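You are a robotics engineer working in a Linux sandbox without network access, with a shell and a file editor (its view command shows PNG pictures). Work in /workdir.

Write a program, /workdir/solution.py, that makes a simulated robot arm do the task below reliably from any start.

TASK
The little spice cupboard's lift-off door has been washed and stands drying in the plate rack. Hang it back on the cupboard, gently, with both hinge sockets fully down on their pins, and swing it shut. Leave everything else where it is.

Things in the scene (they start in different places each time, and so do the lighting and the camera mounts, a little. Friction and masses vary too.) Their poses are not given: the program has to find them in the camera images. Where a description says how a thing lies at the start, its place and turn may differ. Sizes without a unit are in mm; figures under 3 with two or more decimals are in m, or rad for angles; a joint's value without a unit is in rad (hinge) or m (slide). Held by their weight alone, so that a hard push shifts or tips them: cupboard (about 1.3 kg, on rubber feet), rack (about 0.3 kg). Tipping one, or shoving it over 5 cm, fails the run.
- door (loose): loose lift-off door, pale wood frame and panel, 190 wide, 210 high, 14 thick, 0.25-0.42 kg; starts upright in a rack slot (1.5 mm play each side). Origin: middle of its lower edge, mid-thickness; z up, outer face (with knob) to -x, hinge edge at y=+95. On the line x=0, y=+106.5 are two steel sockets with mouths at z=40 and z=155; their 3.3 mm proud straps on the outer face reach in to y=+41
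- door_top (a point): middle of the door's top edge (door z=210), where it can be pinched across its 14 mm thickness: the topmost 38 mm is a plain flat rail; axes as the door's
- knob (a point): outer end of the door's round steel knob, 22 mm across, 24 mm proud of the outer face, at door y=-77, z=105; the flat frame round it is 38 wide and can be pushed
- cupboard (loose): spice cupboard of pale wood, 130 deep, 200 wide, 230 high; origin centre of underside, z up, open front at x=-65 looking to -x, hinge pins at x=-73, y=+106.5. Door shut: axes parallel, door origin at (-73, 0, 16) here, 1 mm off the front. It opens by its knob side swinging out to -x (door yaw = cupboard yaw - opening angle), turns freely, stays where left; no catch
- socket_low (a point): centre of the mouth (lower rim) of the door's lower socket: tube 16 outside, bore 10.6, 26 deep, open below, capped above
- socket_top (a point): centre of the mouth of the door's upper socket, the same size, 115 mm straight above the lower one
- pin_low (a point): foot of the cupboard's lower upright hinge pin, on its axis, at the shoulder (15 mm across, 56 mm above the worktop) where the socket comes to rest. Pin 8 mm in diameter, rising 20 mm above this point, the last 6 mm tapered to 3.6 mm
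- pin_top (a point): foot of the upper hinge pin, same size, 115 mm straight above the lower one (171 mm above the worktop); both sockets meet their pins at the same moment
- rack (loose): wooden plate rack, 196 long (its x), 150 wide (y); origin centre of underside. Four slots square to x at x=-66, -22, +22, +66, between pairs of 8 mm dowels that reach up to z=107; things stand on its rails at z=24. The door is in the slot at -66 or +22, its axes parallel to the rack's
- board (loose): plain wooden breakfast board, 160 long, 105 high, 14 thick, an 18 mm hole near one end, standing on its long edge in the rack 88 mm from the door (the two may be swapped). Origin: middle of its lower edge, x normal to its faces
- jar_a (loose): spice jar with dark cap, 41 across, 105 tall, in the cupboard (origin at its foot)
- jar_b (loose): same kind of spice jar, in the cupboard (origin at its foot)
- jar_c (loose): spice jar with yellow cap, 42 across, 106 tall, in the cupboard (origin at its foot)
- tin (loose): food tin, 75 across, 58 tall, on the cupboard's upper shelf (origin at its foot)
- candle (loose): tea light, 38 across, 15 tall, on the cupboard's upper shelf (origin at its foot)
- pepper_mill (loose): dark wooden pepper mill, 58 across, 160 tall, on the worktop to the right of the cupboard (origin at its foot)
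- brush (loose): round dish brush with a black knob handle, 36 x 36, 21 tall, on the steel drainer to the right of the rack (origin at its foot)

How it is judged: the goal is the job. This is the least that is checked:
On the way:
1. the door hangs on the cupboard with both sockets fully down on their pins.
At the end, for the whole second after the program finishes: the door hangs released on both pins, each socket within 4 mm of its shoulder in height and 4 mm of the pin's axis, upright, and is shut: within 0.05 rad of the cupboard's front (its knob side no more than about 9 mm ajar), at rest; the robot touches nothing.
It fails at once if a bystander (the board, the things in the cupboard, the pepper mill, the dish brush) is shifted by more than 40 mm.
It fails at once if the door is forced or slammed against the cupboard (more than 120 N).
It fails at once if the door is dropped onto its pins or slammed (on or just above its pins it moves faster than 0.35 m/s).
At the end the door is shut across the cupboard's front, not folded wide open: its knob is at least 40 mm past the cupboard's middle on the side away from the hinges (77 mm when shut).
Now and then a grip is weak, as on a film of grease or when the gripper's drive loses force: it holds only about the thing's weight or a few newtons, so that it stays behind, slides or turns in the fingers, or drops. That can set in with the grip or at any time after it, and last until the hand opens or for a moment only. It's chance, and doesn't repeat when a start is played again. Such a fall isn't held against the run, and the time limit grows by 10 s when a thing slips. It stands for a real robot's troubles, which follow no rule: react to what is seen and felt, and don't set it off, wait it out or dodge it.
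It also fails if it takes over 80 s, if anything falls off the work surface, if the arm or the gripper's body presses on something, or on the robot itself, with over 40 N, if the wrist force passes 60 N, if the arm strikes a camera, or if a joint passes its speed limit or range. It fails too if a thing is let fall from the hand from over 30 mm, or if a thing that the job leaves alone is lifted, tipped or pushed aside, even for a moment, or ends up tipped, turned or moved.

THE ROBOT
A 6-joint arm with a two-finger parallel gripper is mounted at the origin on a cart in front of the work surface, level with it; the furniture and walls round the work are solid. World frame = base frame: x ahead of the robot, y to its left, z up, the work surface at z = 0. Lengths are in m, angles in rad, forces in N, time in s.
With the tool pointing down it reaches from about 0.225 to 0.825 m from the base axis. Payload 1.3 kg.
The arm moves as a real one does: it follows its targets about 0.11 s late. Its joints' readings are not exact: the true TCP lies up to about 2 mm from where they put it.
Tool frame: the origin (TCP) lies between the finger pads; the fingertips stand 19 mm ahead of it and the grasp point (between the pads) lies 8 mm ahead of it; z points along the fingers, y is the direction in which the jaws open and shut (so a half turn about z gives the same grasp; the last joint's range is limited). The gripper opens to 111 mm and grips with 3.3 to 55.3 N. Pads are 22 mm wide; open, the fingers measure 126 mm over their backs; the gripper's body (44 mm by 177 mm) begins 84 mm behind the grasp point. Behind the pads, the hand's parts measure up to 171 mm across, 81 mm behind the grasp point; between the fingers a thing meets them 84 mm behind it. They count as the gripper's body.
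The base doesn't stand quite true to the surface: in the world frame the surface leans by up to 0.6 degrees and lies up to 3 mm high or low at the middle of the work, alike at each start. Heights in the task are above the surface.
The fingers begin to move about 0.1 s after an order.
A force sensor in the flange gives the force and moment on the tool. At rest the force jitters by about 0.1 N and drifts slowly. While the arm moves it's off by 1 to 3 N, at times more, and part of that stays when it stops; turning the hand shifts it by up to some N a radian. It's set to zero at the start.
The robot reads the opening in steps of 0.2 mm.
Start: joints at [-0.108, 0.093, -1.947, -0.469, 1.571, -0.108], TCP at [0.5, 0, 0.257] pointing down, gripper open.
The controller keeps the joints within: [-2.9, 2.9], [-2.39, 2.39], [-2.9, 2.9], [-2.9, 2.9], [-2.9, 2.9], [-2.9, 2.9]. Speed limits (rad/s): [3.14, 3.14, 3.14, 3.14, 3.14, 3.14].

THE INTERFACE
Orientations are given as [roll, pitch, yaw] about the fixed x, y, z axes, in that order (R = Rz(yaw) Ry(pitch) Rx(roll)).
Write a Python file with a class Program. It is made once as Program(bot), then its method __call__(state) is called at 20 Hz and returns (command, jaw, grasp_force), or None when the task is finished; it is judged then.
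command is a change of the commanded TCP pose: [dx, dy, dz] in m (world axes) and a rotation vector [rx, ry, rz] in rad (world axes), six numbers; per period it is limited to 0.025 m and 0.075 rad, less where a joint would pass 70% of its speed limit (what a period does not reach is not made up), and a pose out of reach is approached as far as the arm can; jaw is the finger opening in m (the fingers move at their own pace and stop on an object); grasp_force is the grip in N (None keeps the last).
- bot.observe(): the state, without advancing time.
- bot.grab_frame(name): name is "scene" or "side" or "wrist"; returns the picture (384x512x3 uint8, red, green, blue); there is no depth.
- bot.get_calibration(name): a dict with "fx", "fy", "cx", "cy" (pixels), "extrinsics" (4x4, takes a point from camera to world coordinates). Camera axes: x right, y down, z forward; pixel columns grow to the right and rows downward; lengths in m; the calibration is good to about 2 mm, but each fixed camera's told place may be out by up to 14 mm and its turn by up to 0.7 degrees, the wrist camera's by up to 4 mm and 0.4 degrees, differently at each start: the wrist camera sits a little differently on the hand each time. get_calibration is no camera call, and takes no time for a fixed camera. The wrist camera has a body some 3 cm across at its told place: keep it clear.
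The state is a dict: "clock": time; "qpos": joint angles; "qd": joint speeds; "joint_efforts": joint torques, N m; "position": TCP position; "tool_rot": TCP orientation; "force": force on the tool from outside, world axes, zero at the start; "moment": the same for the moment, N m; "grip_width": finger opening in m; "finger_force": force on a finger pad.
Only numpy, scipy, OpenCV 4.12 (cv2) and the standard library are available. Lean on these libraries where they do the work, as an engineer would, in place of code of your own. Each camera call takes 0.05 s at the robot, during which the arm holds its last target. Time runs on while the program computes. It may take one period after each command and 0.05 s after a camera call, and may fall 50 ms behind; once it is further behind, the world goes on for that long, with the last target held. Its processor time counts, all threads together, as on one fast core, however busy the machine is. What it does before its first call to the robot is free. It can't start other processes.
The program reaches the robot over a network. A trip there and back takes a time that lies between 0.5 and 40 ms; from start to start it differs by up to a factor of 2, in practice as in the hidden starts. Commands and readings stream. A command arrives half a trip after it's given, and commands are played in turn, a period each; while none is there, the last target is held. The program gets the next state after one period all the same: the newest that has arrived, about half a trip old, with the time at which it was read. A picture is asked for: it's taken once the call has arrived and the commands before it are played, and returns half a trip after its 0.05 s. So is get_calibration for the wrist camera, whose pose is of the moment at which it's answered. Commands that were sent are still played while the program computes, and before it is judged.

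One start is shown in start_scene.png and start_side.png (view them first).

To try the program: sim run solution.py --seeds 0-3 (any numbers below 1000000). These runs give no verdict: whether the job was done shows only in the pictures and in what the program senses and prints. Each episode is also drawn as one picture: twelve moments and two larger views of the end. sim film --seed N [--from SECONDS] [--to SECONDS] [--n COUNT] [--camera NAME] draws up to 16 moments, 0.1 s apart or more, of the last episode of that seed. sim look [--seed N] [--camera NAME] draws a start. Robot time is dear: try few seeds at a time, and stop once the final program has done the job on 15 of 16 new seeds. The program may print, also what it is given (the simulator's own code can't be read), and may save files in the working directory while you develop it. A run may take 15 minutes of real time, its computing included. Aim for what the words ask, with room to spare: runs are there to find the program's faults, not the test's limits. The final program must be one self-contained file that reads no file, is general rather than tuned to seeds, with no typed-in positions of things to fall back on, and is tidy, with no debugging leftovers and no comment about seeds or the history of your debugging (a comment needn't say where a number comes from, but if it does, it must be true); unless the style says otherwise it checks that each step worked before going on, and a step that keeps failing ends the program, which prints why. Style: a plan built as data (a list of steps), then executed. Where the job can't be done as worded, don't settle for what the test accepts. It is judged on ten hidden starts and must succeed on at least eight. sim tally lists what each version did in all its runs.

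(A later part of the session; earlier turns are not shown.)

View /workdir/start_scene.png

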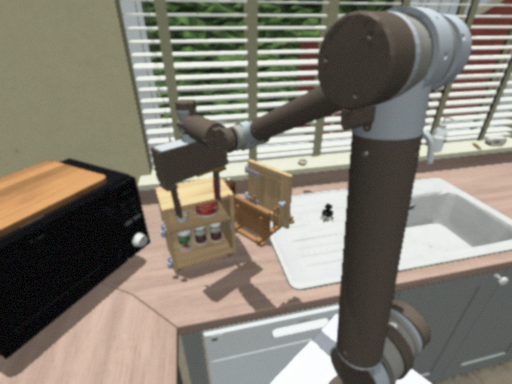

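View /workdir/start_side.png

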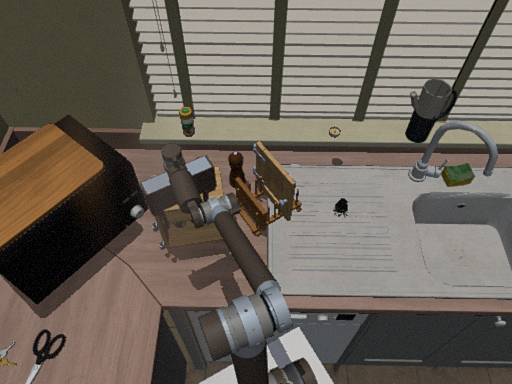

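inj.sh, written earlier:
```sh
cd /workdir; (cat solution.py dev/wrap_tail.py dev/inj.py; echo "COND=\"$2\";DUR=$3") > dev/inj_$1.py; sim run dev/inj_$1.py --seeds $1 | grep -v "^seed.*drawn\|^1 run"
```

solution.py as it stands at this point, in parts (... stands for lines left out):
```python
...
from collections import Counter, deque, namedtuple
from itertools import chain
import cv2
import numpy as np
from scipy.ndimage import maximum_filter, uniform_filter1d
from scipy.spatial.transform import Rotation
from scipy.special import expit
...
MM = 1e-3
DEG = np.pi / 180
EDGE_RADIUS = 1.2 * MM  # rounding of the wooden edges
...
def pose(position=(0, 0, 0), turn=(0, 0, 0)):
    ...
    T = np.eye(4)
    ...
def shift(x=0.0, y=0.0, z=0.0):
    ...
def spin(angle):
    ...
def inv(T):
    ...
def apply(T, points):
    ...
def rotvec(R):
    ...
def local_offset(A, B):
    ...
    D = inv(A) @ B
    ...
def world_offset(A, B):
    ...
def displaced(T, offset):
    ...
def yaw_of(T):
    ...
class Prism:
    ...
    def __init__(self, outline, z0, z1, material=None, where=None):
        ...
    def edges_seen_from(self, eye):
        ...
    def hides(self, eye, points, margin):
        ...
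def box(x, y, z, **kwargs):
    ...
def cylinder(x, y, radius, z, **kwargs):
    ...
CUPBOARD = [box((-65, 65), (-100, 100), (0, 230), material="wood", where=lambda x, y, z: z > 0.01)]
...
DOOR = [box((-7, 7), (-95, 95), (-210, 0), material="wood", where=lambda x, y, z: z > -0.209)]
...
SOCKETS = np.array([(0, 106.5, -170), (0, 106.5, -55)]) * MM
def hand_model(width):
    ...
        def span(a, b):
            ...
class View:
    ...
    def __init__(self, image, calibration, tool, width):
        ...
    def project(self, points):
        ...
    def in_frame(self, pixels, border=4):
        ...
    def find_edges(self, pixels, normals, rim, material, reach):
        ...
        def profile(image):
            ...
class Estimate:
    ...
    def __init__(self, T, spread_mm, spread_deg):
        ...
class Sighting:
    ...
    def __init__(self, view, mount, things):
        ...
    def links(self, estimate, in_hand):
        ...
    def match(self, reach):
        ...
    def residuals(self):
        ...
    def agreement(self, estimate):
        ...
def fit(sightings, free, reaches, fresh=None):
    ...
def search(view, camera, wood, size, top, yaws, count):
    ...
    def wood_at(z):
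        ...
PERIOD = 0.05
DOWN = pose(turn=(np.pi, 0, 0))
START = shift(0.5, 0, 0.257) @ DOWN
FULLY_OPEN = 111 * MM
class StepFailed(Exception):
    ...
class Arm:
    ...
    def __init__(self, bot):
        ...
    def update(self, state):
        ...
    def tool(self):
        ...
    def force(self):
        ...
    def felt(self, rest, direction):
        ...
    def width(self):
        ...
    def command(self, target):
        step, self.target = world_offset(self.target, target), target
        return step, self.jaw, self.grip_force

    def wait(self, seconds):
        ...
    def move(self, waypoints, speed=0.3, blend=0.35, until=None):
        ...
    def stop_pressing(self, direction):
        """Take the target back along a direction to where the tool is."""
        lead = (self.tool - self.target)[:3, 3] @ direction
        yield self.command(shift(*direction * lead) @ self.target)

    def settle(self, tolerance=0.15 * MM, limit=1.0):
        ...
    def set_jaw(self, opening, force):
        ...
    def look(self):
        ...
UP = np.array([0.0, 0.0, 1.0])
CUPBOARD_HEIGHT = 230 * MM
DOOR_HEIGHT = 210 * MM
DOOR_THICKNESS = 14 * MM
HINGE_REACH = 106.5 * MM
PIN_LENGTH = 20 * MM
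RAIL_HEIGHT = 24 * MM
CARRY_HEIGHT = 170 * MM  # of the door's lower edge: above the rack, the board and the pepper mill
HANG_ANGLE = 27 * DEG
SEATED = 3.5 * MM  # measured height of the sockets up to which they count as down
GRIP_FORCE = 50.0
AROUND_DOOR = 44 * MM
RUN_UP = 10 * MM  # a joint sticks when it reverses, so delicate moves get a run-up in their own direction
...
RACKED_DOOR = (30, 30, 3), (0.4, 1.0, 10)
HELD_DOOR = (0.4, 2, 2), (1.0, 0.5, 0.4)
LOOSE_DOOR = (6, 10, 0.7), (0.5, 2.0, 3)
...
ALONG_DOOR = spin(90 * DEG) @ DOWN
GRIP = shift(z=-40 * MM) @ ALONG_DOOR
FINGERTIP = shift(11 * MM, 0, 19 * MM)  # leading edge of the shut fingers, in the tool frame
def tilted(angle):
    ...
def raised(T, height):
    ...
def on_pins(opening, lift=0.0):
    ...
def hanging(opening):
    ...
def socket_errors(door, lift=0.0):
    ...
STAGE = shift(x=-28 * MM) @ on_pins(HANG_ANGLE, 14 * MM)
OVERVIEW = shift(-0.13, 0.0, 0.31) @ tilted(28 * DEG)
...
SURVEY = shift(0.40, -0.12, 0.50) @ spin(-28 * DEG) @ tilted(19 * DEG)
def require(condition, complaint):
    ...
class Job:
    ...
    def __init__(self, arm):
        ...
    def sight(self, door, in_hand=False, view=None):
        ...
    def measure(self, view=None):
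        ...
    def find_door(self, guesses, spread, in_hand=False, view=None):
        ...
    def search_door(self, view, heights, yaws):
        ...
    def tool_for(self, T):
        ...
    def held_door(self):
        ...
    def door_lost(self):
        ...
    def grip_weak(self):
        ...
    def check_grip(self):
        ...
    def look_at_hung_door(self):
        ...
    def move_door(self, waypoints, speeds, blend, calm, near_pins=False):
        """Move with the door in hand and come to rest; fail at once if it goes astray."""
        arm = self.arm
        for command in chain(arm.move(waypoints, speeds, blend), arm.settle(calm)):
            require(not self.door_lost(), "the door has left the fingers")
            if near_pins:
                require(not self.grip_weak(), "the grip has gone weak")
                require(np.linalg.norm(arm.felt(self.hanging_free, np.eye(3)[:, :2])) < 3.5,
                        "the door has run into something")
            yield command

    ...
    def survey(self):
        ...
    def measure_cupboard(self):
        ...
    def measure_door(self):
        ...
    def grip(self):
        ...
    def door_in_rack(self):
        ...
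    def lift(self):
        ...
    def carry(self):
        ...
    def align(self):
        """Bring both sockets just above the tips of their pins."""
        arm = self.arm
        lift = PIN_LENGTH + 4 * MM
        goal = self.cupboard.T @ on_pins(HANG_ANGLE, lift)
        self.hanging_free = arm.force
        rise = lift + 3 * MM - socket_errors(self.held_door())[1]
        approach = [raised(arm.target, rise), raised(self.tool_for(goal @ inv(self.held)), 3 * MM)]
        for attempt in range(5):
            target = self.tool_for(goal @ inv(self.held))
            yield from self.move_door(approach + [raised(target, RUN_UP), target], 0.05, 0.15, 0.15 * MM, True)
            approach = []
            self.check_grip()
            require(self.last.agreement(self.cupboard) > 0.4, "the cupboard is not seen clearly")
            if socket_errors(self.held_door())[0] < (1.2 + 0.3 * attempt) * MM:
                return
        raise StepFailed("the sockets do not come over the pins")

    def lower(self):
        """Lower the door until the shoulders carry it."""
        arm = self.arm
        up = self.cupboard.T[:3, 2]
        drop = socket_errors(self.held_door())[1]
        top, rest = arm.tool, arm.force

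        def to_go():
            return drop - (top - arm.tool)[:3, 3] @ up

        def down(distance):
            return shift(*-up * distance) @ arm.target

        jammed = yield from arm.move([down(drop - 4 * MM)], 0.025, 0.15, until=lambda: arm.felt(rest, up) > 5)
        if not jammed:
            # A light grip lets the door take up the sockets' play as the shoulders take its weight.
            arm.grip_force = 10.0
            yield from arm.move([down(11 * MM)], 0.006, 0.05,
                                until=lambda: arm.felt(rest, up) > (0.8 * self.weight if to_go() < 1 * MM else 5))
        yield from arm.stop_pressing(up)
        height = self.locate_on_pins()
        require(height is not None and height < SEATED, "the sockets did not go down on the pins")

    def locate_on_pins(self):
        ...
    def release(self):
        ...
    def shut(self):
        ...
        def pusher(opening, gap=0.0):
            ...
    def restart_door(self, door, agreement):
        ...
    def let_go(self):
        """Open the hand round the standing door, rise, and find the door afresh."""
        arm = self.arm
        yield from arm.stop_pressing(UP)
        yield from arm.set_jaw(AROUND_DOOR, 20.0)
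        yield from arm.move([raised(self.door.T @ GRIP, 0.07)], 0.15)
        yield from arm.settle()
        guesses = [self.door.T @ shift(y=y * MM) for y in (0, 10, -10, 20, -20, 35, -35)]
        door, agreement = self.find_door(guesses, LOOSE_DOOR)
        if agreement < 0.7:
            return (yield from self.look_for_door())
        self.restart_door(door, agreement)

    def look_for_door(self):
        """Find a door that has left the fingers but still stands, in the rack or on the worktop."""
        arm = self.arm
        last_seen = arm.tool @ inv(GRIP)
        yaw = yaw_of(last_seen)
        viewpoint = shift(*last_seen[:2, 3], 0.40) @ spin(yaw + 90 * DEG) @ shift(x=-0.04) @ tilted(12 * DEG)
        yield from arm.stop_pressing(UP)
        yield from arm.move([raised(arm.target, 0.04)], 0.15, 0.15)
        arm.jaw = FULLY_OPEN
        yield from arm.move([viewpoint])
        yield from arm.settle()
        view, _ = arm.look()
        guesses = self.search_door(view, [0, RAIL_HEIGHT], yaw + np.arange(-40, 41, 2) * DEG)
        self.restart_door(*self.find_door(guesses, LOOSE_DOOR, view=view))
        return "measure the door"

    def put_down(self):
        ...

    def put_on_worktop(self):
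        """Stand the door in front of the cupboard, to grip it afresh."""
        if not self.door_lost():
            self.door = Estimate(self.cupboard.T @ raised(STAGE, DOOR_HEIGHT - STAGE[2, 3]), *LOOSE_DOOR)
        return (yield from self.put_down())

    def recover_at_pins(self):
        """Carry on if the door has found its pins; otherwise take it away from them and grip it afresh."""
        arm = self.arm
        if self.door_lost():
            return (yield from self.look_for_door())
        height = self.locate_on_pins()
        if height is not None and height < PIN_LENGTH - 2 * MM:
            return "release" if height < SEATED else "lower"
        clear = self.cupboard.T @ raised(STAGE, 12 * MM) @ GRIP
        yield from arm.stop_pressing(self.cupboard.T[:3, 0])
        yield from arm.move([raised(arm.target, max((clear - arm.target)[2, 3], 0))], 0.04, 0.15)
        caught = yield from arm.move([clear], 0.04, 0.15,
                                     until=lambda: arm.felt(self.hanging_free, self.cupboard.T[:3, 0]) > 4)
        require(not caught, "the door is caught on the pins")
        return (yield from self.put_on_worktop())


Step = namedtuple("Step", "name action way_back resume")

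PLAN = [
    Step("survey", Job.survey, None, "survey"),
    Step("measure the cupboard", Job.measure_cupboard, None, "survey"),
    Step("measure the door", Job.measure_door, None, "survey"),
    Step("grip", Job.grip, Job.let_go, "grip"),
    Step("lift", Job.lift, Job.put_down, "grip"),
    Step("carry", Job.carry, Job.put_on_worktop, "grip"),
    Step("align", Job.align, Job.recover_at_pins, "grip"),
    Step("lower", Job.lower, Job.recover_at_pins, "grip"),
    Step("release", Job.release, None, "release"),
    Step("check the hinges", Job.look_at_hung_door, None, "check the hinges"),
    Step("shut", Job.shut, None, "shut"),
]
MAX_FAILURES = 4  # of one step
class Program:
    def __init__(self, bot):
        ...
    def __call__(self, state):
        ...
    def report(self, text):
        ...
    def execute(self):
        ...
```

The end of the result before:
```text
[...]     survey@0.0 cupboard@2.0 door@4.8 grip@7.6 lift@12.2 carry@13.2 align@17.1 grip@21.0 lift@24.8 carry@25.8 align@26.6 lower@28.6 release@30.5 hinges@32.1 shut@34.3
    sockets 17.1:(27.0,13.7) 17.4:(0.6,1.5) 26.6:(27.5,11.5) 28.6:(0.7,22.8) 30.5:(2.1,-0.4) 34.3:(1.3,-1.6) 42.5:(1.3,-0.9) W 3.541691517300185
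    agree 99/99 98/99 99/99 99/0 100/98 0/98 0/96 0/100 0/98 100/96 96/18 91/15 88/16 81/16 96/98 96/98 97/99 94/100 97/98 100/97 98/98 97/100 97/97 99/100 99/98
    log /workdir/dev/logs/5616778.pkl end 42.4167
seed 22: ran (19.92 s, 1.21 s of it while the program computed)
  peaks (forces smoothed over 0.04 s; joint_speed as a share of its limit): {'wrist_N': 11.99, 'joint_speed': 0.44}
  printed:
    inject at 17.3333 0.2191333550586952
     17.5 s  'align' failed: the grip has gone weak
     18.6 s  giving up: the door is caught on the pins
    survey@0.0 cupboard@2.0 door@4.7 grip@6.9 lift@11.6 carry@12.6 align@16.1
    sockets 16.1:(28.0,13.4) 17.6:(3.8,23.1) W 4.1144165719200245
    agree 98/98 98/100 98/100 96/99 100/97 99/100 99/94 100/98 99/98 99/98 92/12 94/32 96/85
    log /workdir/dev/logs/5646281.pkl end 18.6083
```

```bash
cd /workdir; python3 dev/show.py 5559241 s 24.4 43 3 | cut -c1-130;  python3 dev/show.py 5646281 s 16.1 19 2 | cut -c1-130; python3 dev/show.py 5646281 v 12 | tail -4; cp dev/t.png dev/t2.png; python3 dev/show.py 5559241 v 16 23 24 25 | sed -n 15,32p
```

View /workdir/dev/t.png

```text
24.46 [433.0  60.1 201.8] e [-0.0  1.7 -1.0] [ 5.8 -0.1  1.6] F [-0.4  0.4 -9.3] w12.9 ff50.0
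24.61 [433.0  60.1 208.9] e [-0.1  1.1 -8.2] [4.5 1.1 0.6] F [ 0.1  0.6 -9.0] w12.9 ff50.0
24.76 [436.2  58.1 212.7] e [ -6.8   2.4 -11.0] [ 2.2 15.3  0.2] F [ -0.9   0.2 -10.0] w12.9 ff50.0
24.91 [442.5  54.1 213.0] e [-7.2  4.4 -2.4] [ 1.2  3.0 -0.3] F [-0.0  0.7 -8.9] w12.9 ff50.0
25.06 [448.9  50.1 213.4] e [-7.0  4.4  2.4] [ 0.6 -6.8 -0.1] F [-1.1  0.7 -8.2] w12.9 ff50.0
25.29 [447.3  50.5 213.5] e [ 0.4 -0.7  1.1] [ 0.2 -1.4  5.0] F [-0.6  0.7 -9.2] w14.5 ff1.1
25.44 [447.0  50.7 213.5] e [ 1.1 -0.2  1.7] [ 1.0 -3.6  1.1] F [-0.6  1.2 -8.2] w14.5 ff1.5
25.59 [443.1  53.2 213.1] e [ 4.7 -2.3  2.0] [-1.3 -5.7 -0.1] F [-0.3  0.5 -6.5] w14.5 ff1.2
25.74 [438.1  56.5 212.7] e [ 5.2 -3.3  1.8] [-3.6 -6.2 -0.3] F [ 0.1 -0.2 -6.2] w14.5 ff0.0
25.89 [433.4  59.5 212.3] e [ 4.2 -3.0  1.7] [-5.9 -6.1  1.2] F [-0.0  0.8 -6.7] w14.5 ff2.0
26.04 [432.4  60.2 211.8] e [-0.3 -1.7  1.1] [-10.1  -1.6   0.6] F [ 0.7  0.7 -7.8] w14.7 ff2.2
26.19 [432.4  60.2 207.2] e [-2.3  2.4  4.8] [5.2 1.2 0.3] F [ 0.2  0.3 -6.4] w14.5 ff0.1
26.34 [432.3  60.2 201.2] e [-2.3  1.7  9.5] [ 1.8 -5.3  0.2] F [-0.9 -0.1 -5.9] w14.5 ff0.0
26.49 [432.3  60.2 195.2] e [-2.3 -0.3  9.0] [-7.7 -4.3  0.1] F [-0.2  0.1 -6.2] w14.5 ff0.1
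26.64 [432.3  60.2 189.2] e [-2.2  0.4  7.8] [-4.3 -2.0  0.1] F [-0.6 -0.1 -6.0] w14.5 ff0.1
26.79 [432.3  60.2 183.2] e [-2.1  0.9  7.2] [-2.2 -0.8  0.1] F [-0.1  0.7 -5.8] w14.5 ff0.0
26.94 [432.2  60.2 177.2] e [-2.1  1.1  7.0] [-1.2 -0.3  0.1] F [-0.6  0.6 -6.3] w14.5 ff0.0
27.09 [432.2  60.2 171.2] e [-2.1  1.2  6.9] [-0.6 -0.2  0.1] F [-0.1  0.3 -6.2] w14.5 ff0.0
27.24 [432.2  60.2 168.2] e [-2.1  1.2  3.9] [-0.4  0.1  0.2] F [ 0.1 -0.1 -6.2] w14.5 ff0.1
27.39 [432.2  60.2 169.2] e [-2.3  1.2 -0.5] [-0.3  0.6  0.1] F [-0.5  0.5 -6.4] w14.5 ff0.0
27.54 [432.2  60.2 169.2] e [-2.2  1.3 -0.5] [-0.0  0.4  0.0] F [-0.4  0.4 -6.3] w15.8 ff0.0
27.69 [432.2  60.2 169.2] e [-2.2  1.3 -0.5] [-0.1  0.3  0.1] F [-0.1  0.5 -6.4] w17.0 ff0.0
27.84 [432.2  60.2 168.8] e [-2.2  1.3 -0.0] [-0.0  0.3  0.1] F [-0.1  0.5 -6.6] w17.0 ff0.0
27.99 [432.2  60.2 168.8] e [-2.2  1.4 -0.0] [0.4 0.4 0.1] F [-0.5  0.4 -6.2] w24.4 ff0.0
28.14 [432.2  60.2 168.8] e [-2.2  1.4 -0.0] [0.4 0.4 0.1] F [-0.3  0.3 -6.3] w42.2 ff0.0
28.29 [432.2  60.2 168.8] e [-2.2  1.4 -0.0] [0.4 0.4 0.1] F [-0.5  0.5 -6.2] w43.8 ff0.0
28.44 [432.2  60.2 173.6] e [-2.4  1.4 -5.0] [0.3 1.4 0.1] F [-0.5  0.5 -6.1] w44.0 ff0.0
28.59 [432.2  60.2 188.0] e [ -5.4   1.4 -18.8] [ 0.4 12.2  0.2] F [-0.4  0.0 -8.0] w44.0 ff0.0
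28.74 [432.2  60.2 210.0] e [ -4.0   1.5 -25.5] [1.3 7.4 0.0] F [-0.3 -0.6 -6.8] w44.0 ff0.0
28.89 [432.2  60.2 229.3] e [ -3.6   1.6 -23.6] [1.4 5.9 0.1] F [-0.7  1.1 -6.1] w44.0 ff0.0
29.04 [432.2  60.2 239.1] e [ -3.2   1.6 -13.5] [1.4 3.6 0.1] F [-1.0 -0.0 -6.7] w44.0 ff0.0
29.19 [432.2  60.2 240.2] e [-3.1  1.6 -3.7] [1.3 3.0 0.1] F [-0.9  0.4 -6.3] w44.0 ff0.0
29.34 [432.2  60.2 240.2] e [-2.9  1.5 -1.0] [0.6 2.6 0.2] F [-0.4  0.7 -6.9] w44.0 ff0.0
29.49 [432.2  60.2 240.2] e [-2.5  1.4 -0.4] [0.2 1.6 0.1] F [-0.2  0.4 -6.6] w44.0 ff0.0
29.64 [432.2  60.2 240.2] e [-2.3  1.3 -0.0] [0.1 0.8 0.1] F [-0.3  0.5 -6.9] w44.0 ff0.0
29.98 [430.6  59.5 240.0] e [-0.6  2.0  0.6] [-0.9 -2.8 -8.9] F [-0.3  0.2 -6.9] w44.0 ff0.0
30.12 [428.9  58.8 239.8] e [0.2 2.8 1.4] [-1.8 -5.1 -8.3] F [-0.3 -0.0 -6.6] w44.0 ff0.0
30.27 [428.4  58.5 239.8] e [-0.1  3.2  2.3] [-1.0 -5.6 -0.1] F [-0.4  0.6 -6.7] w44.0 ff0.0
30.43 [428.4  58.5 239.8] e [-0.4  2.9  2.6] [ 1.0 -5.3  2.7] F [-0.3  0.3 -6.9] w44.0 ff0.0
30.57 [428.4  58.5 239.8] e [-1.0  2.2  1.9] [ 1.0 -3.5  1.6] F [-0.6  0.3 -6.9] w44.0 ff0.0
30.73 [428.4  58.5 239.8] e [-1.6  1.7  1.1] [ 0.9 -1.7  0.6] F [-0.4  0.3 -6.7] w44.0 ff0.0
30.88 [428.4  58.5 239.8] e [-1.9  1.4  0.7] [ 0.5 -0.9  0.2] F [-0.4  0.0 -6.7] w44.0 ff0.0
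31.19 [428.4  58.5 238.1] e [-2.1  1.3  2.2] [ 0.1 -0.5 -0.0] F [-0.4  0.1 -6.4] w44.0 ff0.0
31.34 [428.3  58.4 229.1] e [-3.0  1.3  9.8] [-0.2  0.7  0.0] F [-0.5  0.5 -6.8] w44.0 ff0.0
31.49 [428.2  58.3 212.8] e [-2.2  1.6 19.9] [-0.2 -6.3  0.5] F [-0.1 -0.0 -6.0] w44.0 ff0.0
31.64 [428.2  58.1 194.8] e [-2.5  1.8 21.6] [-0.3 -3.7  0.9] F [ 0.1 -0.1 -5.8] w44.0 ff0.0
31.79 [428.1  57.9 179.3] e [-2.4  1.5 19.1] [-0.4 -2.9  0.6] F [-0.0 -0.4 -6.1] w44.0 ff0.0
31.94 [428.0  57.8 171.4] e [-2.8  1.3 11.1] [-0.6 -1.2  0.3] F [-0.2  0.2 -6.4] w44.0 ff0.0
32.09 [428.0  57.8 170.5] e [-2.5  1.2  3.2] [-0.6 -1.1  0.2] F [-0.7  0.3 -6.6] w44.0 ff0.0
32.24 [428.0  57.8 170.5] e [-2.1  1.2  1.2] [-0.6 -1.5  0.1] F [-0.4  0.2 -6.2] w44.0 ff0.0
32.39 [428.0  57.8 170.5] e [-2.0  1.3  0.8] [-0.3 -1.0  0.1] F [-0.6  0.1 -6.3] w44.0 ff0.0
32.54 [428.2  57.8 170.5] e [-2.2  1.3  0.6] [-1.1 -0.9 -0.8] F [-0.7  0.2 -6.3] w44.0 ff0.0
32.82 [428.4  57.7 170.3] e [-2.5  1.7  0.4] [-1.3 -0.9 -1.3] F [-1.0  0.1 -6.3] w44.0 ff0.0
32.97 [428.4  57.7 170.3] e [-2.4  1.5  0.1] [ 0.3 -0.0 -0.0] F [-0.6  0.4 -6.3] w44.0 ff0.0
33.12 [428.4  57.7 170.3] e [-2.4  1.4  0.1] [ 0.3 -0.1  0.2] F [-0.8  0.3 -6.2] w44.0 ff0.0
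33.27 [428.4  57.7 170.3] e [-2.4  1.4  0.1] [ 0.3 -0.1  0.2] F [-0.7  0.2 -6.4] w36.6 ff0.0
33.42 [428.4  57.7 170.3] e [-2.4  0.7  0.1] [-3.0 -0.2  0.2] F [-0.7  0.5 -6.7] w13.7 ff0.0
33.57 [428.4  57.7 170.3] e [-2.3  0.4  0.1] [-3.6 -0.3 -0.1] F [-0.3  0.3 -6.8] w12.9 ff50.0
33.80 [428.4  57.7 173.0] e [-2.4  0.4 -2.6] [-3.7 -0.2 -0.1] F [-0.3  0.1 -6.1] w12.9 ff50.0
33.95 [428.5  57.6 180.8] e [ -3.0   0.8 -10.3] [ -0.8   5.7 -11.2] F [ 0.8 -0.4 -6.1] w12.9 ff50.0
34.10 [428.6  57.6 188.2] e [ -5.9   0.4 -14.1] [ 1.6 17.6 -8.4] F [ -1.0   0.4 -10.4] w12.9 ff50.0
34.25 [428.6  57.6 190.3] e [-2.8 -0.6 -4.6] [-2.9  4.6 -5.9] F [-0.2  0.7 -9.0] w12.9 ff50.0
34.40 [428.6  57.6 190.3] e [-2.6 -0.1 -0.9] [-1.6  2.5 -4.0] F [-0.3  0.1 -9.1] w12.9 ff50.0
34.55 [428.7  57.6 190.7] e [-2.5 -0.1 -0.6] [-1.5  2.4 -2.4] F [-0.2  0.3 -9.1] w12.9 ff50.0
34.83 [429.3  57.2 194.2] e [-2.9  1.3 -3.3] [2.0 7.9 8.5] F [-0.9  0.0 -9.4] w12.9 ff50.0
34.98 [429.9  56.9 198.0] e [-2.8  2.0 -3.6] [ 4.2  8.1 10.4] F [-0.7  0.3 -9.2] w12.9 ff50.0
35.12 [430.1  56.8 199.0] e [-2.4  1.6 -1.0] [1.5 2.7 4.2] F [-1.0  0.4 -8.8] w12.9 ff50.0
35.27 [430.1  56.8 199.0] e [-2.1  1.5  0.4] [ 0.3 -0.3  0.8] F [-0.7  0.7 -9.3] w12.9 ff50.0
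35.56 [430.1  56.8 200.7] e [-2.1  1.4 -1.2] [ 0.1 -0.2  0.3] F [-0.5  0.4 -9.2] w12.9 ff50.0
35.71 [430.1  56.8 207.8] e [-2.7  1.4 -7.3] [0.1 2.0 0.3] F [-0.6  0.1 -9.8] w12.9 ff50.0
35.86 [432.6  55.6 212.5] e [-4.5  2.6 -4.8] [-0.1 -0.4  0.3] F [-0.4  0.1 -9.4] w12.9 ff50.0
36.01 [439.3  52.3 212.6] e [-9.0  6.0  0.5] [ 0.4 -1.8  2.0] F [ 0.1  0.7 -9.8] w12.9 ff50.0
36.16 [446.1  49.1 212.6] e [-9.4  9.0  3.9] [ 7.8 -8.4  5.2] F [-0.6  0.3 -9.1] w12.9 ff50.0
36.31 [452.9  45.8 212.7] e [-9.8  6.9  2.0] [ 2.3 -3.3  3.2] F [-0.9  0.3 -9.2] w12.9 ff50.0
36.46 [455.4  44.6 217.2] e [-5.5  2.0 -3.4] [-5.4 -1.1  0.3] F [-0.4  0.6 -9.3] w12.9 ff50.0
36.61 [455.4  44.6 214.5] e [-2.0 -0.4  2.2] [-4.2 -0.2 -1.5] F [-0.2 -0.1 -8.6] w12.9 ff50.0
36.76 [455.4  44.6 209.7] e [-1.3  0.3  6.6] [-1.8 -0.1  3.2] F [-1.1  0.2 -9.2] w12.9 ff50.0
36.91 [455.4  44.6 209.7] e [0.2 0.3 3.9] [-1.5 -4.9  1.2] F [-0.8 -0.3 -8.7] w12.9 ff50.0
37.06 [455.4  44.6 209.7] e [-0.8  0.7  1.9] [ 0.1 -3.0  0.3] F [-0.5  0.1 -8.7] w12.9 ff50.0
37.21 [455.4  44.6 209.7] e [-1.6  0.7  1.0] [ 0.1 -1.2 -0.4] F [-0.6  0.6 -9.2] w12.9 ff50.0
37.36 [455.4  44.6 209.7] e [-1.8  0.8  0.7] [ 0.2 -0.7 -0.8] F [-0.4  0.4 -8.8] w12.9 ff50.0
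37.58 [455.4  44.6 211.3] e [-2.0  0.8 -1.2] [-0.1 -0.1 -1.1] F [-0.4  0.4 -9.0] w12.9 ff50.0
37.73 [455.5  44.5 217.3] e [-2.3  0.9 -7.3] [-0.6  1.8 -1.2] F [-0.2  0.2 -8.5] w12.9 ff50.0
37.88 [455.5  44.4 212.7] e [-5.3  1.0 -2.8] [-0.8 14.3 -1.1] F [ -0.9   0.4 -10.0] w12.9 ff50.0
38.03 [455.5  44.4 209.3] e [-3.6  1.3  2.5] [-0.5  7.2 -0.4] F [ -1.6   0.6 -10.5] w12.9 ff50.0
38.18 [455.5  44.4 209.3] e [-0.5  1.2  4.9] [ 0.3 -8.0  1.2] F [-0.7  0.3 -9.6] w12.9 ff50.0
38.33 [455.5  44.4 209.3] e [-0.8  1.2  3.5] [-0.2 -6.9  0.8] F [-0.7  0.6 -8.8] w12.9 ff50.0
38.48 [455.5  44.4 209.3] e [-1.7  1.3  1.7] [-0.1 -2.7  0.8] F [-0.5  0.6 -8.7] w12.9 ff50.0
38.63 [455.5  44.4 209.3] e [-1.8  1.3  1.0] [-0.1 -1.5  0.5] F [-0.5  0.5 -8.8] w12.9 ff50.0
38.78 [455.5  44.4 209.3] e [-2.0  1.2  0.6] [-0.1 -0.6  0.1] F [-0.5  0.5 -8.7] w12.9 ff50.0
39.02 [455.5  44.4 213.1] e [-2.1  1.3 -3.3] [-0.2 -0.3  0.1] F [-0.8  0.3 -8.7] w12.9 ff50.0
39.17 [455.6  44.4 217.0] e [-3.8  1.3 -8.4] [-0.2  7.7  0.0] F [ 0.2 -0.4 -8.9] w12.9 ff50.0
39.32 [455.6  44.4 210.7] e [-3.7  1.5  1.4] [0.5 7.8 0.1] F [-0.5 -0.0 -8.1] w12.9 ff50.0
39.47 [455.6  44.4 209.1] e [-1.5  1.4  4.5] [ 0.3 -2.6  0.1] F [-0.4  0.2 -8.7] w12.9 ff50.0
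39.62 [455.6  44.4 209.1] e [-0.6  0.9  4.4] [-0.3 -7.8 -5.1] F [-0.7  0.5 -9.2] w12.9 ff50.0
39.77 [455.6  44.4 209.1] e [-1.2  1.3  2.8] [ 0.3 -5.2 -3.0] F [-0.5  0.7 -9.1] w12.9 ff50.0
39.92 [455.6  44.4 209.1] e [-1.8  1.5  1.4] [ 0.3 -2.2 -1.2] F [-0.2  0.2 -9.1] w12.9 ff50.0
40.07 [455.6  44.4 209.1] e [-1.9  1.6  0.8] [ 0.3 -1.1 -0.3] F [-0.6  0.3 -9.2] w12.9 ff50.0
40.22 [455.6  44.4 209.5] e [-2.1  1.6  0.1] [ 0.3 -0.4  0.1] F [-0.6  0.4 -8.9] w12.9 ff50.0
40.44 [455.6  44.4 215.4] e [-2.1  1.6 -5.8] [0.6 0.4 0.4] F [-0.4  0.3 -8.8] w12.9 ff50.0
40.59 [455.6  44.4 215.3] e [-5.6  1.6 -7.4] [ 0.8 15.8  0.5] F [ -1.3   0.4 -10.4] w12.9 ff50.0
40.74 [455.6  44.4 209.5] e [-3.4  1.6  2.8] [0.3 7.1 0.5] F [-0.3  0.6 -8.4] w12.9 ff50.0
40.89 [455.6  44.4 209.1] e [0.0 0.9 6.0] [ -3.6 -10.1   6.4] F [-0.0 -0.1 -7.5] w12.9 ff50.0
41.04 [455.6  44.4 209.1] e [-0.5  0.9  4.2] [-0.7 -8.2  1.0] F [-0.3  0.4 -8.7] w12.9 ff50.0
41.19 [455.6  44.4 209.1] e [-1.5  1.1  2.1] [-0.1 -3.7  0.4] F [-0.8  0.2 -9.5] w12.9 ff50.0
41.34 [455.6  44.4 209.1] e [-1.8  1.1  1.1] [-0.1 -1.8  0.1] F [-0.5  0.7 -8.9] w12.9 ff50.0
41.49 [455.6  44.4 209.1] e [-2.0  1.1  0.7] [-0.0 -0.8 -0.1] F [-0.4  0.5 -9.0] w12.9 ff50.0
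41.73 [455.6  44.4 212.8] e [-2.0  1.1 -3.3] [-0.1 -0.8 -0.4] F [-0.6  0.6 -9.2] w12.9 ff50.0
41.88 [455.6  44.4 217.0] e [-3.9  1.4 -8.6] [-0.0  7.5  0.2] F [-0.3  0.1 -9.1] w12.9 ff50.0
42.02 [455.6  44.4 210.7] e [-3.6  1.5  1.4] [-0.0  7.4  0.4] F [-0.2  0.0 -8.3] w12.9 ff50.0
42.17 [455.6  44.4 209.1] e [-1.6  1.6  4.4] [-0.2 -1.9  0.5] F [-1.0  0.9 -9.2] w12.9 ff50.0
42.33 [455.6  44.4 209.1] e [-0.6  1.0  4.4] [-0.3 -7.7 -3.8] F [-1.0  0.4 -8.9] w12.9 ff50.0
42.48 [455.6  44.4 209.1] e [-1.1  1.2  2.8] [ 0.7 -5.3 -3.0] F [-0.6  0.4 -8.7] w12.9 ff50.0
42.62 [455.6  44.4 209.1] e [-1.7  1.2  1.4] [ 0.7 -2.2 -1.8] F [-0.7  0.4 -8.9] w12.9 ff50.0
42.77 [455.6  44.4 209.1] e [-1.9  1.2  0.8] [ 0.7 -1.1 -1.1] F [-0.5  0.2 -8.7] w12.9 ff50.0
42.92 [453.3  45.4 209.1] e [0.3 0.2 0.5] [ 0.7 -0.5 -0.8] F [-0.6  0.3 -8.6] w12.9 ff50.0
16.23 [424.9  44.3 202.2] e [ 0.1 -0.1 -1.1] [-0.4 -0.2  0.5] F [  1.7  -1.0 -10.8] w12.9 ff50.0
16.33 [424.9  44.3 206.8] e [ 0.1 -0.1 -5.7] [-0.3 -0.2  0.1] F [  1.6  -0.9 -10.5] w12.9 ff50.0
16.43 [425.0  44.3 211.8] e [ -1.7  -0.1 -11.6] [ 0.2  8.2 -0.1] F [  1.5  -0.9 -11.1] w12.9 ff50.0
16.53 [427.4  43.5 214.2] e [ -6.4   0.8 -12.3] [ 0.2 17.0 -0.1] F [  0.6  -0.7 -11.4] w12.9 ff50.0
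16.63 [432.2  41.9 214.2] e [-7.2  2.2 -4.2] [-0.2  5.6 -0.5] F [  1.4  -0.6 -10.1] w12.9 ff50.0
16.73 [436.9  40.4 214.3] e [-8.5  2.9 -0.4] [ 1.2  1.6 -1.1] F [  0.3  -0.5 -10.5] w12.9 ff50.0
16.83 [441.7  38.8 214.3] e [-7.9  2.8  2.7] [ 0.1 -5.3 -0.7] F [  1.6  -0.4 -10.1] w12.9 ff50.0
16.93 [446.4  37.2 214.3] e [-8.0  2.2  2.3] [-2.2 -3.8 -0.7] F [  1.2  -0.9 -11.1] w12.9 ff50.0
17.03 [450.5  35.9 215.1] e [-7.3  2.2  0.8] [-1.1 -1.9 -0.5] F [  0.7  -0.9 -10.3] w12.9 ff50.0
17.13 [451.4  35.6 218.9] e [-3.6  0.9 -3.3] [-0.9 -0.8 -0.5] F [  1.6  -1.1 -11.0] w12.9 ff50.0
17.23 [451.4  35.6 218.6] e [-1.1 -0.1 -1.6] [-0.5  0.7 -0.9] F [  0.7  -1.3 -10.7] w12.9 ff50.0
17.33 [451.4  35.6 213.7] e [ 0.5 -0.2  5.4] [ 0.1 -0.6 -0.6] F [  1.5  -1.1 -10.2] w12.9 ff50.0
17.43 [451.4  35.6 211.3] e [ 0.7 -0.0  6.7] [-0.1  0.5 -0.0] F [  0.5  -0.6 -11.4] w12.9 ff50.0
17.76 [455.1  34.7 211.6] e [-1.5 -4.2  2.9] [-4.4 -5.9 -7.4] F [-0.1 -3.4 -4.7] w14.7 ff3.2
17.86 [455.1  34.7 212.2] e [-0.4 -5.2  1.6] [-7.3 -5.8 -6.6] F [-2.7 -5.0  2.1] w14.7 ff8.3
17.96 [454.8  34.8 212.2] e [ 0.3 -5.6  1.4] [-8.7 -5.3 -6.3] F [-4.0 -5.2  1.9] w14.7 ff8.7
18.06 [452.2  35.6 212.2] e [ 2.8 -6.4  1.5] [-8.4 -6.6 -6.2] F [-4.0 -5.0  1.5] w14.7 ff8.5
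18.16 [448.4  36.8 212.2] e [ 6.6 -7.6  1.5] [-8.0 -8.4 -6.3] F [-4.0 -5.0  1.4] w14.7 ff8.4
18.26 [444.6  38.0 212.2] e [ 9.6 -8.1  1.6] [-7.6 -9.4 -8.6] F [-2.3 -4.9 -0.7] w14.7 ff4.9
18.36 [440.8  39.3 212.2] e [ 8.6 -2.5 -1.1] [10.6 -2.4 -5.9] F [ 1.9 -0.4 -8.1] w14.5 ff0.0
18.46 [437.0  40.5 212.2] e [ 7.6  2.2 -1.8] [ 10.0  -0.5 -10.8] F [ 4.5 -0.9 -9.1] w14.7 ff6.9
18.56 [433.2  41.7 212.2] e [ 8.0  0.5 -0.2] [  9.3  -4.5 -10.5] F [ 5.9 -0.7 -8.9] w14.7 ff10.5
9 16.1 agree [0.99 0.99 0.00] arm [ 1.96 -0.73  0.83 -0.03  0.00 -0.08] door [-0.02  0.28 -0.20 -0.19  0.05 -0.10]
10 17.6 agree [0.93 0.13 0.00] arm [ 2.68 -0.61 -0.13 -0.03  0.05  0.02] door [ 1.00 -1.06 -2.26 -0.52  0.03  1.00]
11 17.6 agree [0.95 0.32 0.00] arm [ 2.71 -0.51  0.19  0.02  0.03 -0.01] door [ 0.49  3.42  4.76  2.05 -1.44 -1.65]
12 17.6 agree [0.97 0.85 0.00] arm [ 2.76 -0.55  0.21 -0.05  0.05  0.03] door [ 3.41  2.37  8.91  0.12  0.55 -0.02]
14 24.4 agree [0.99 0.97 0.00] arm [ 3.36 -1.09  1.03 -0.06  0.03 -0.10] door [-0.06 -0.11  0.23  0.04 -0.05  0.01]
15 25.2 agree [0.99 0.92 0.00] arm [ 2.58 -2.11  1.43  0.09 -0.04  0.15] door [-11.53  -4.57  21.29   0.94  -0.50   0.49]
16 29.8 agree [0.93 0.98 0.75] arm [ 2.98 -0.99  0.81 -0.11  0.00 -0.09] door [-1.59 -1.58 -0.22 -0.14  0.27  1.24]
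17 29.8 agree [0.94 0.99 0.75] arm [ 0.65 -0.20  0.88 -0.11 -0.02 -0.03] door [ 0.77 -2.32 -0.20 -0.07  0.05 -0.04]
18 31.1 agree [0.95 0.98 0.75] arm [ 0.38 -0.14  0.85 -0.12 -0.03 -0.02] door [ 0.93 -2.62 -0.32 -0.12  0.05 -0.06]
19 32.6 agree [0.98 0.99 0.10] arm [ 0.81  0.26 -0.21 -0.05 -0.04  0.09] door [0.92 0.57 0.90 0.05 0.22 0.05]
20 33.7 agree [0.98 0.97 0.00] arm [ 0.71  0.19 -0.76 -0.01 -0.02  0.05] door [-0.08  1.26  0.96 -0.25  0.30 -0.11]
21 34.6 agree [0.94 0.96 0.00] arm [ 0.50  0.14  1.31 -0.05  0.02  0.04] door [-0.10  0.02  0.39 -0.13  0.11 -0.05]
22 35.5 agree [0.98 0.97 0.00] arm [ 0.41 -0.03  1.00 -0.03  0.03 -0.02] door [-0.09 -0.03  0.21 -0.08  0.10 -0.06]
23 37.5 agree [1.00 0.97 0.00] arm [ 0.44 -0.19  0.81 -0.05  0.05 -0.04] door [-0.04  0.02  0.19 -0.11  0.03 -0.03]
24 38.9 agree [1.00 0.97 0.00] arm [ 0.46 -0.18  0.79 -0.05  0.05 -0.04] door [-0.05 -0.02  0.14  0.01 -0.02 -0.01]
25 40.3 agree [0.99 0.96 0.00] arm [ 0.43 -0.18  0.81 -0.05  0.04 -0.05] door [-0.01 -0.00  0.06 -0.03  0.06 -0.00]
26 41.6 agree [1.00 0.97 0.00] arm [ 0.43 -0.19  0.75 -0.05  0.05 -0.04] door [-0.02 -0.01 -0.03  0.05 -0.04 -0.01]
27 43.0 agree [1.00 0.98 0.00] arm [ 0.44 -0.16  0.82 -0.05  0.05 -0.03] door [ 0.01 -0.00  0.05 -0.06  0.03  0.00]
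28 43.1 agree [1.00 0.96 0.00] arm [ 0.54  0.05  1.52 -0.02  0.01 -0.00] door [-1.34 -0.38 20.96  0.42 -0.15  0.19]
29 48.0 agree [0.94 0.99 0.75] arm [ 0.30 -0.14  0.85 -0.10 -0.01 -0.03] door [-0.38  1.38 -0.19 -0.22  0.16 -0.15]
30 48.0 agree [0.93 0.99 0.75] arm [ 0.08 -0.02  0.76 -0.10 -0.02 -0.00] door [ 0.16 -0.14 -0.17 -0.12  0.01 -0.04]
31 48.9 agree [0.97 0.99 0.75] arm [ 0.00 -0.11  0.45 -0.12 -0.01  0.00] door [ 0.32 -0.23 -0.36 -0.12  0.08 -0.04]
```

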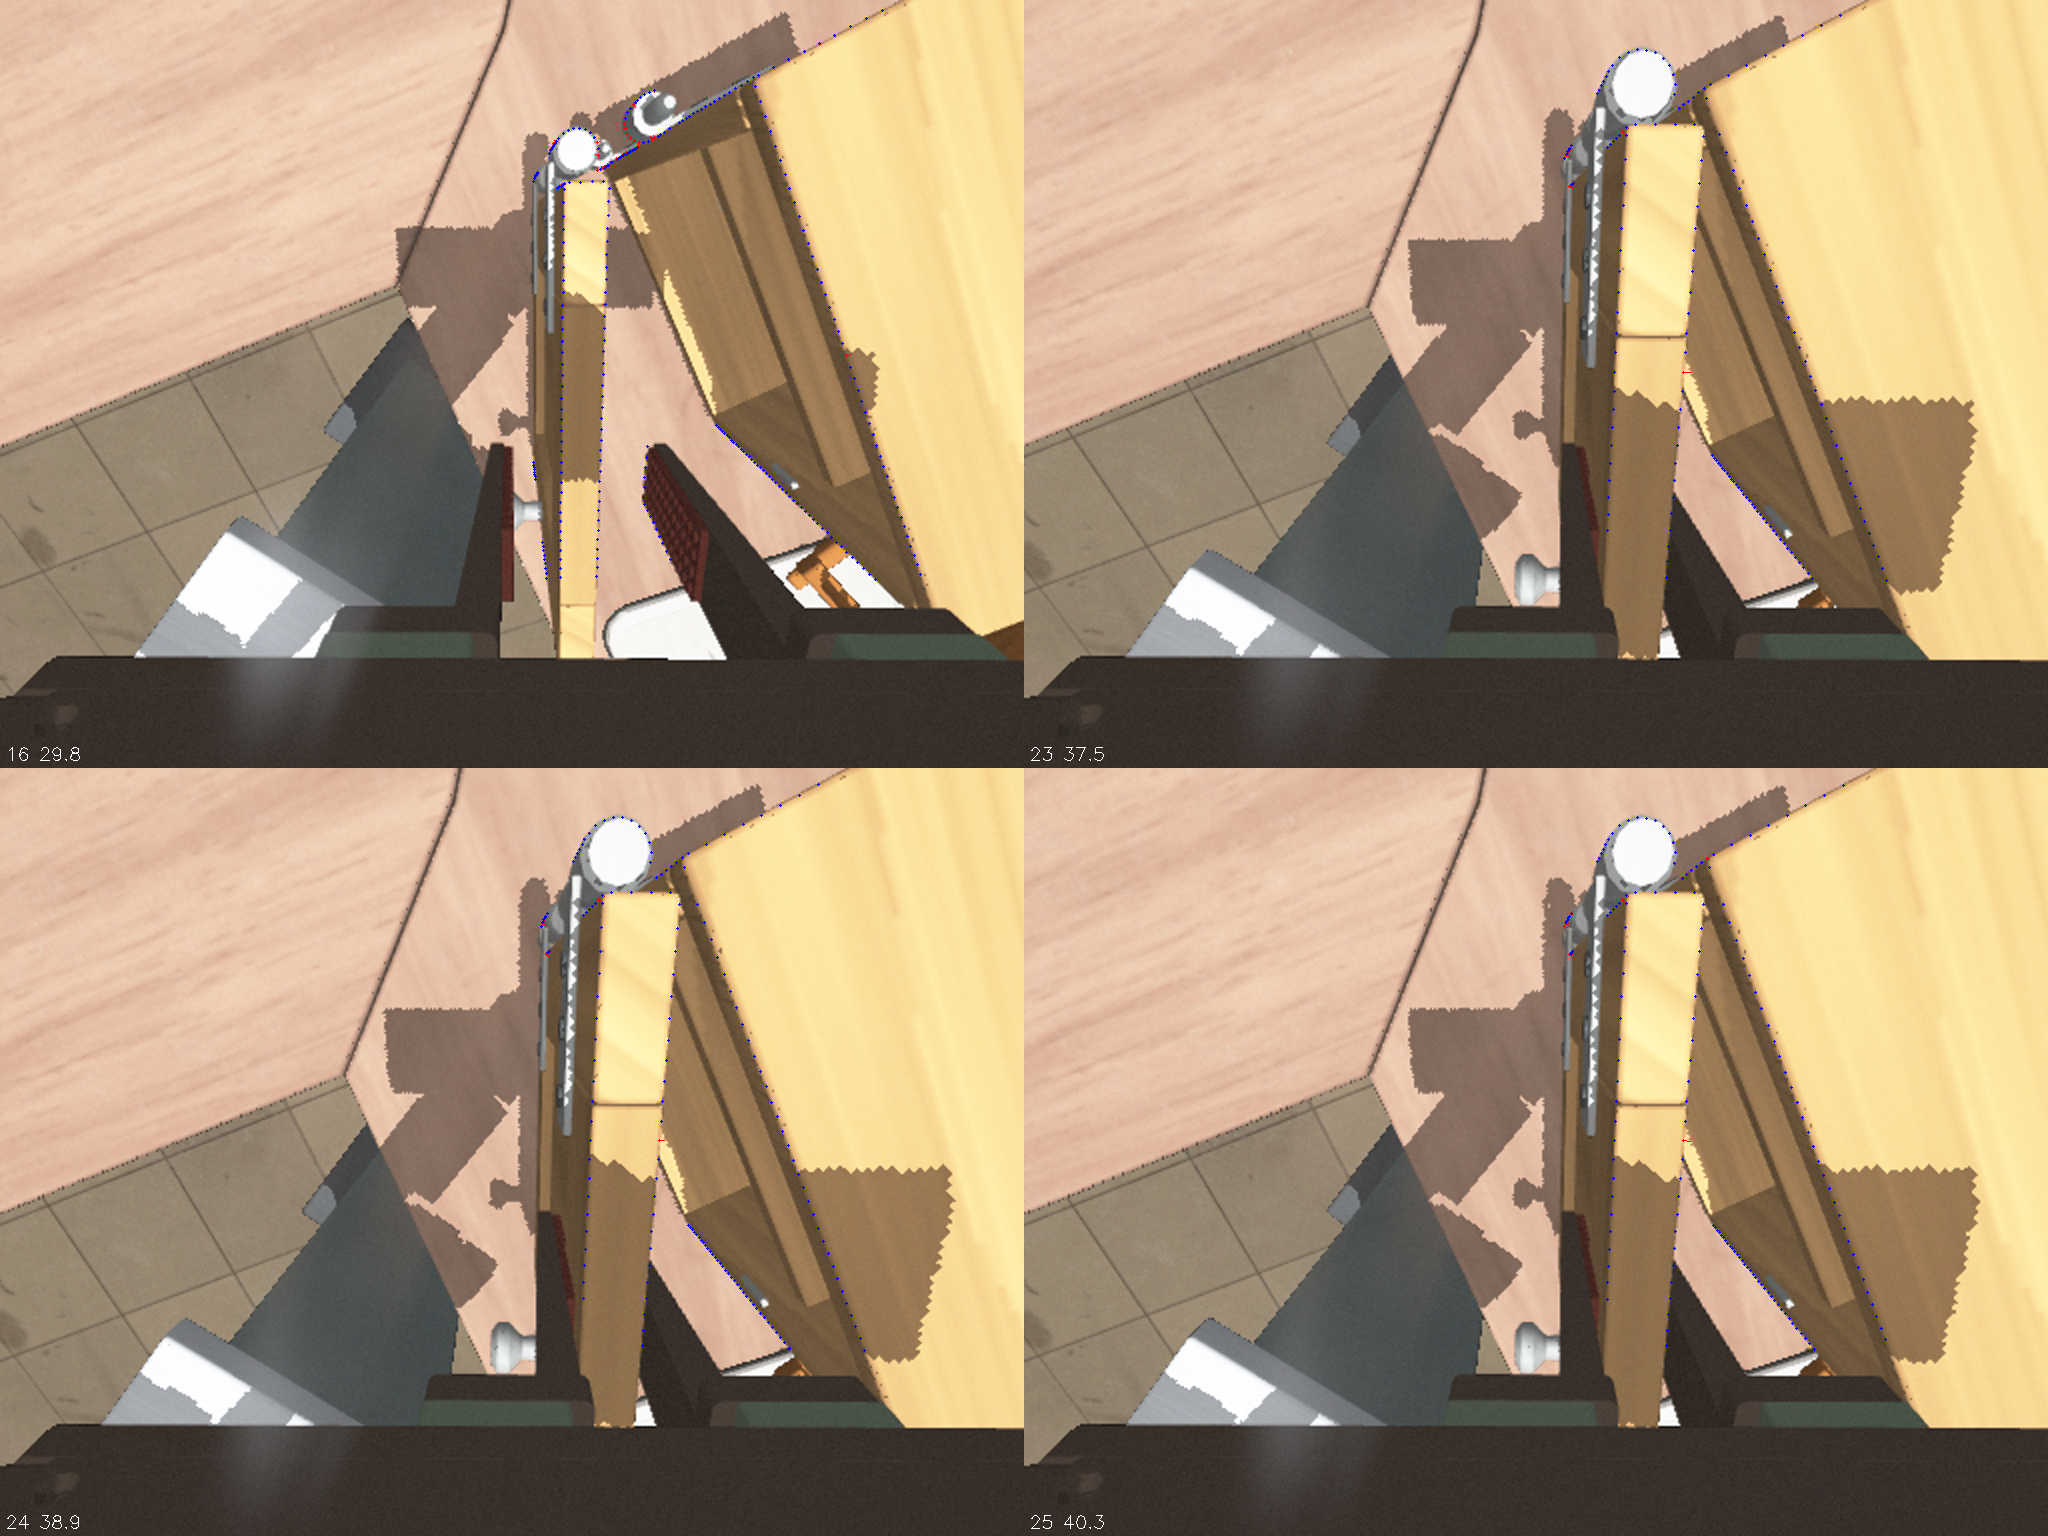

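```bash
cd /workdir; python3 - <<'E'
s=open('solution.py').read()
def rep(a,b,n=1):
    global s
    assert s.count(a)==n,(a,s.count(a))
    s=s.replace(a,b)
rep('''arm.settle(calm)):
            require(not self.door_lost()''','''arm.settle(calm)):
            yield command
            require(not self.door_lost()''')
rep('''"the door has run into something")
            yield command
''','''"the door has run into something")
''')
rep('''        step, self.target = world_offset(self.target, target), target
''','''        step = world_offset(self.target, target)
        step /= max(1, np.linalg.norm(step[:3]) / 0.024, np.linalg.norm(step[3:]) / 0.07)
        self.target = displaced(self.target, step)
''')
rep('''        """Take the target back along a direction to where the tool is."""
        lead = (self.tool - self.target)[:3, 3] @ direction
        yield self.command(shift(*direction * lead) @ self.target)''','''        """If the target leads the tool in this direction, take it back to the tool."""
        lead = max((self.target - self.tool)[:3, 3] @ direction, 0)
        yield self.command(shift(*-direction * lead) @ self.target)''')
s=s.replace("stop_pressing(UP)","stop_pressing(-UP)").replace("stop_pressing(up)","stop_pressing(-up)")
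rep('''        approach = [raised(arm.target, rise), raised(self.tool_for(goal @ inv(self.held)), 3 * MM)]
        for attempt in range(5):
            target = self.tool_for(goal @ inv(self.held))
''','''        target = self.tool_for(goal @ inv(self.held))
        approach = [raised(arm.target, rise), raised(target, 3 * MM)]
        for attempt in range(5):
''')
rep('''            approach = []
''','')
rep('''                return
        raise StepFailed("the sockets''','''                return
            approach = []
            target = displaced(target, 0.8 * world_offset(self.last.arm.T, goal @ inv(self.held)))
        raise StepFailed("the sockets''')
a=s.index("    def recover_at_pins"); b=s.index("Step = namedtuple")
s=s[:a]+'''    def recover_at_pins(self):
        """Carry on if the door has found its pins; otherwise take it away from them and grip it afresh."""
        arm = self.arm
        inward = self.cupboard.T[:3, 0]
        yield from arm.stop_pressing(inward)
        yield from arm.wait(0.1 if self.door_lost() else 0.4)
        if self.door_lost():
            return (yield from self.look_for_door())
        height = self.locate_on_pins()
        if height is not None and height < PIN_LENGTH - 2 * MM:
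            return "release" if height < SEATED else "lower"
        start, clear = arm.target, self.cupboard.T @ raised(STAGE, 12 * MM) @ GRIP
        yield from arm.move([raised(start, max((clear - start)[2, 3], 0))], 0.04, 0.15)
        caught = yield from arm.move([clear], 0.03, 0.15, until=lambda: arm.felt(self.hanging_free, inward) > 3)
        if caught:
            yield from arm.move([start], 0.04, 0.15)
            yield from arm.settle()
            return "lower"
        return (yield from self.put_on_worktop())


'''+s[b:]
open('solution.py','w').write(s)
E
sh dev/inj.sh 19 "name=='align' and since>0.55" 9
sh dev/inj.sh 22 "name=='align' and since>1.2" 9
sh dev/inj.sh 23 "name=='align' and since>0.8" 0.15
```

```text
seed 19: ran (53.11 s, 2.75 s of it while the program computed)
  peaks (forces smoothed over 0.04 s; joint_speed as a share of its limit): {'wrist_N': 9.97, 'joint_speed': 0.34}
  printed:
    inject at 17.0833 0.210823977737166
     17.2 s  'align' failed: the grip has gone weak
     28.1 s  'grip' failed: the door is not below the fingers
     51.7 s  done: the door hangs on its pins, -0.005 rad from shut
    survey@0.0 cupboard@2.0 door@4.8 grip@7.1 lift@11.9 carry@12.8 align@16.5 door@24.8 grip@26.6 grip@29.9 lift@33.8 carry@34.8 align@35.6 lower@37.7 release@39.6 hinges@41.2 shut@43.4
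    sockets 16.5:(28.0,14.2) 17.8:(0.7,7.5) 35.6:(27.7,13.5) 37.7:(0.5,25.0) 39.6:(2.0,-0.1) 43.4:(1.6,-1.2) 51.7:(1.3,-0.3) W 2.8884931470818174
    agree 89/89 91/98 90/99 95/99 100/99 100/97 100/97 100/97 100/97 100/97 98/21 98/22 97/21 93/19 92/22 90/17 90/31 90/20 90/20 90/18 90/22 98/99 98/99 96/98 95/10 96/99 97/99 87/85 90/98 92/98 96/98 96/98 100/97 98/98 100/98 100/96
    log /workdir/dev/logs/5753696.pkl end 51.6333
seed 22: ran (29.29 s, 2.58 s of it while the program computed)
  peaks (forces smoothed over 0.04 s; joint_speed as a share of its limit): {'wrist_N': 12.0, 'joint_speed': 0.44}
  printed:
    inject at 17.3417 0.21956987672102504
     17.5 s  'align' failed: the grip has gone weak
     24.6 s  'check the hinges' failed: the door does not hang down on its pins
     25.7 s  'check the hinges' failed: the door does not hang down on its pins
     26.6 s  'check the hinges' failed: the door does not hang down on its pins
     27.6 s  'check the hinges' failed: the door does not hang down on its pins
     27.6 s  giving up: 'check the hinges' keeps failing
    survey@0.0 cupboard@2.0 door@4.7 grip@6.9 lift@11.6 carry@12.6 align@16.1 lower@18.0 release@20.8 hinges@22.4 hinges@24.6 hinges@25.7 hinges@26.6
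    sockets 16.1:(27.8,13.2) 18.0:(5.4,13.0) 20.8:(1.8,-4.6) 24.6:(9.3,-1.3) 25.7:(10.8,-4.6) 26.6:(9.3,-2.1) 27.6:(9.3,-2.0) W 4.085705184647515
    agree 98/98 98/100 98/100 96/99 100/97 99/100 99/92 100/98 99/95 99/97 100/75 100/65 100/65 100/61 100/52 100/52 100/28 100/26 99/80 99/79 99/81 100/82 99/81 100/82 100/21 99/82 99/81 99/82 99/82 99/86 99/81 99/81 99/84 99/81 99/82 99/82 99/25 99/82 99/82 99/83 99/81 99/82 99/82 99/25
    log /workdir/dev/logs/5793629.pkl end 27.55
seed 23: ran (32.56 s, 1.16 s of it while the program computed)
  peaks (forces smoothed over 0.04 s; joint_speed as a share of its limit): {'wrist_N': 11.01, 'joint_speed': 0.34}
  printed:
    inject at 17.95 0.21607368002748661
     18.1 s  'align' failed: the grip has gone weak
     31.2 s  done: the door hangs on its pins, -0.003 rad from shut
    survey@0.0 cupboard@2.0 door@4.9 grip@7.5 lift@12.3 carry@13.2 align@17.1 release@18.7 hinges@20.2 shut@22.6
    sockets 17.1:(28.1,12.9) 18.7:(2.0,-1.2) 22.6:(2.2,0.4) 31.2:(1.6,0.2) W 4.2
    agree 97/97 98/99 98/99 95/94 100/99 100/99 100/94 84/100 89/100 89/97 100/98 99/85 98/97
    log /workdir/dev/logs/5837854.pkl end 31.0583
```

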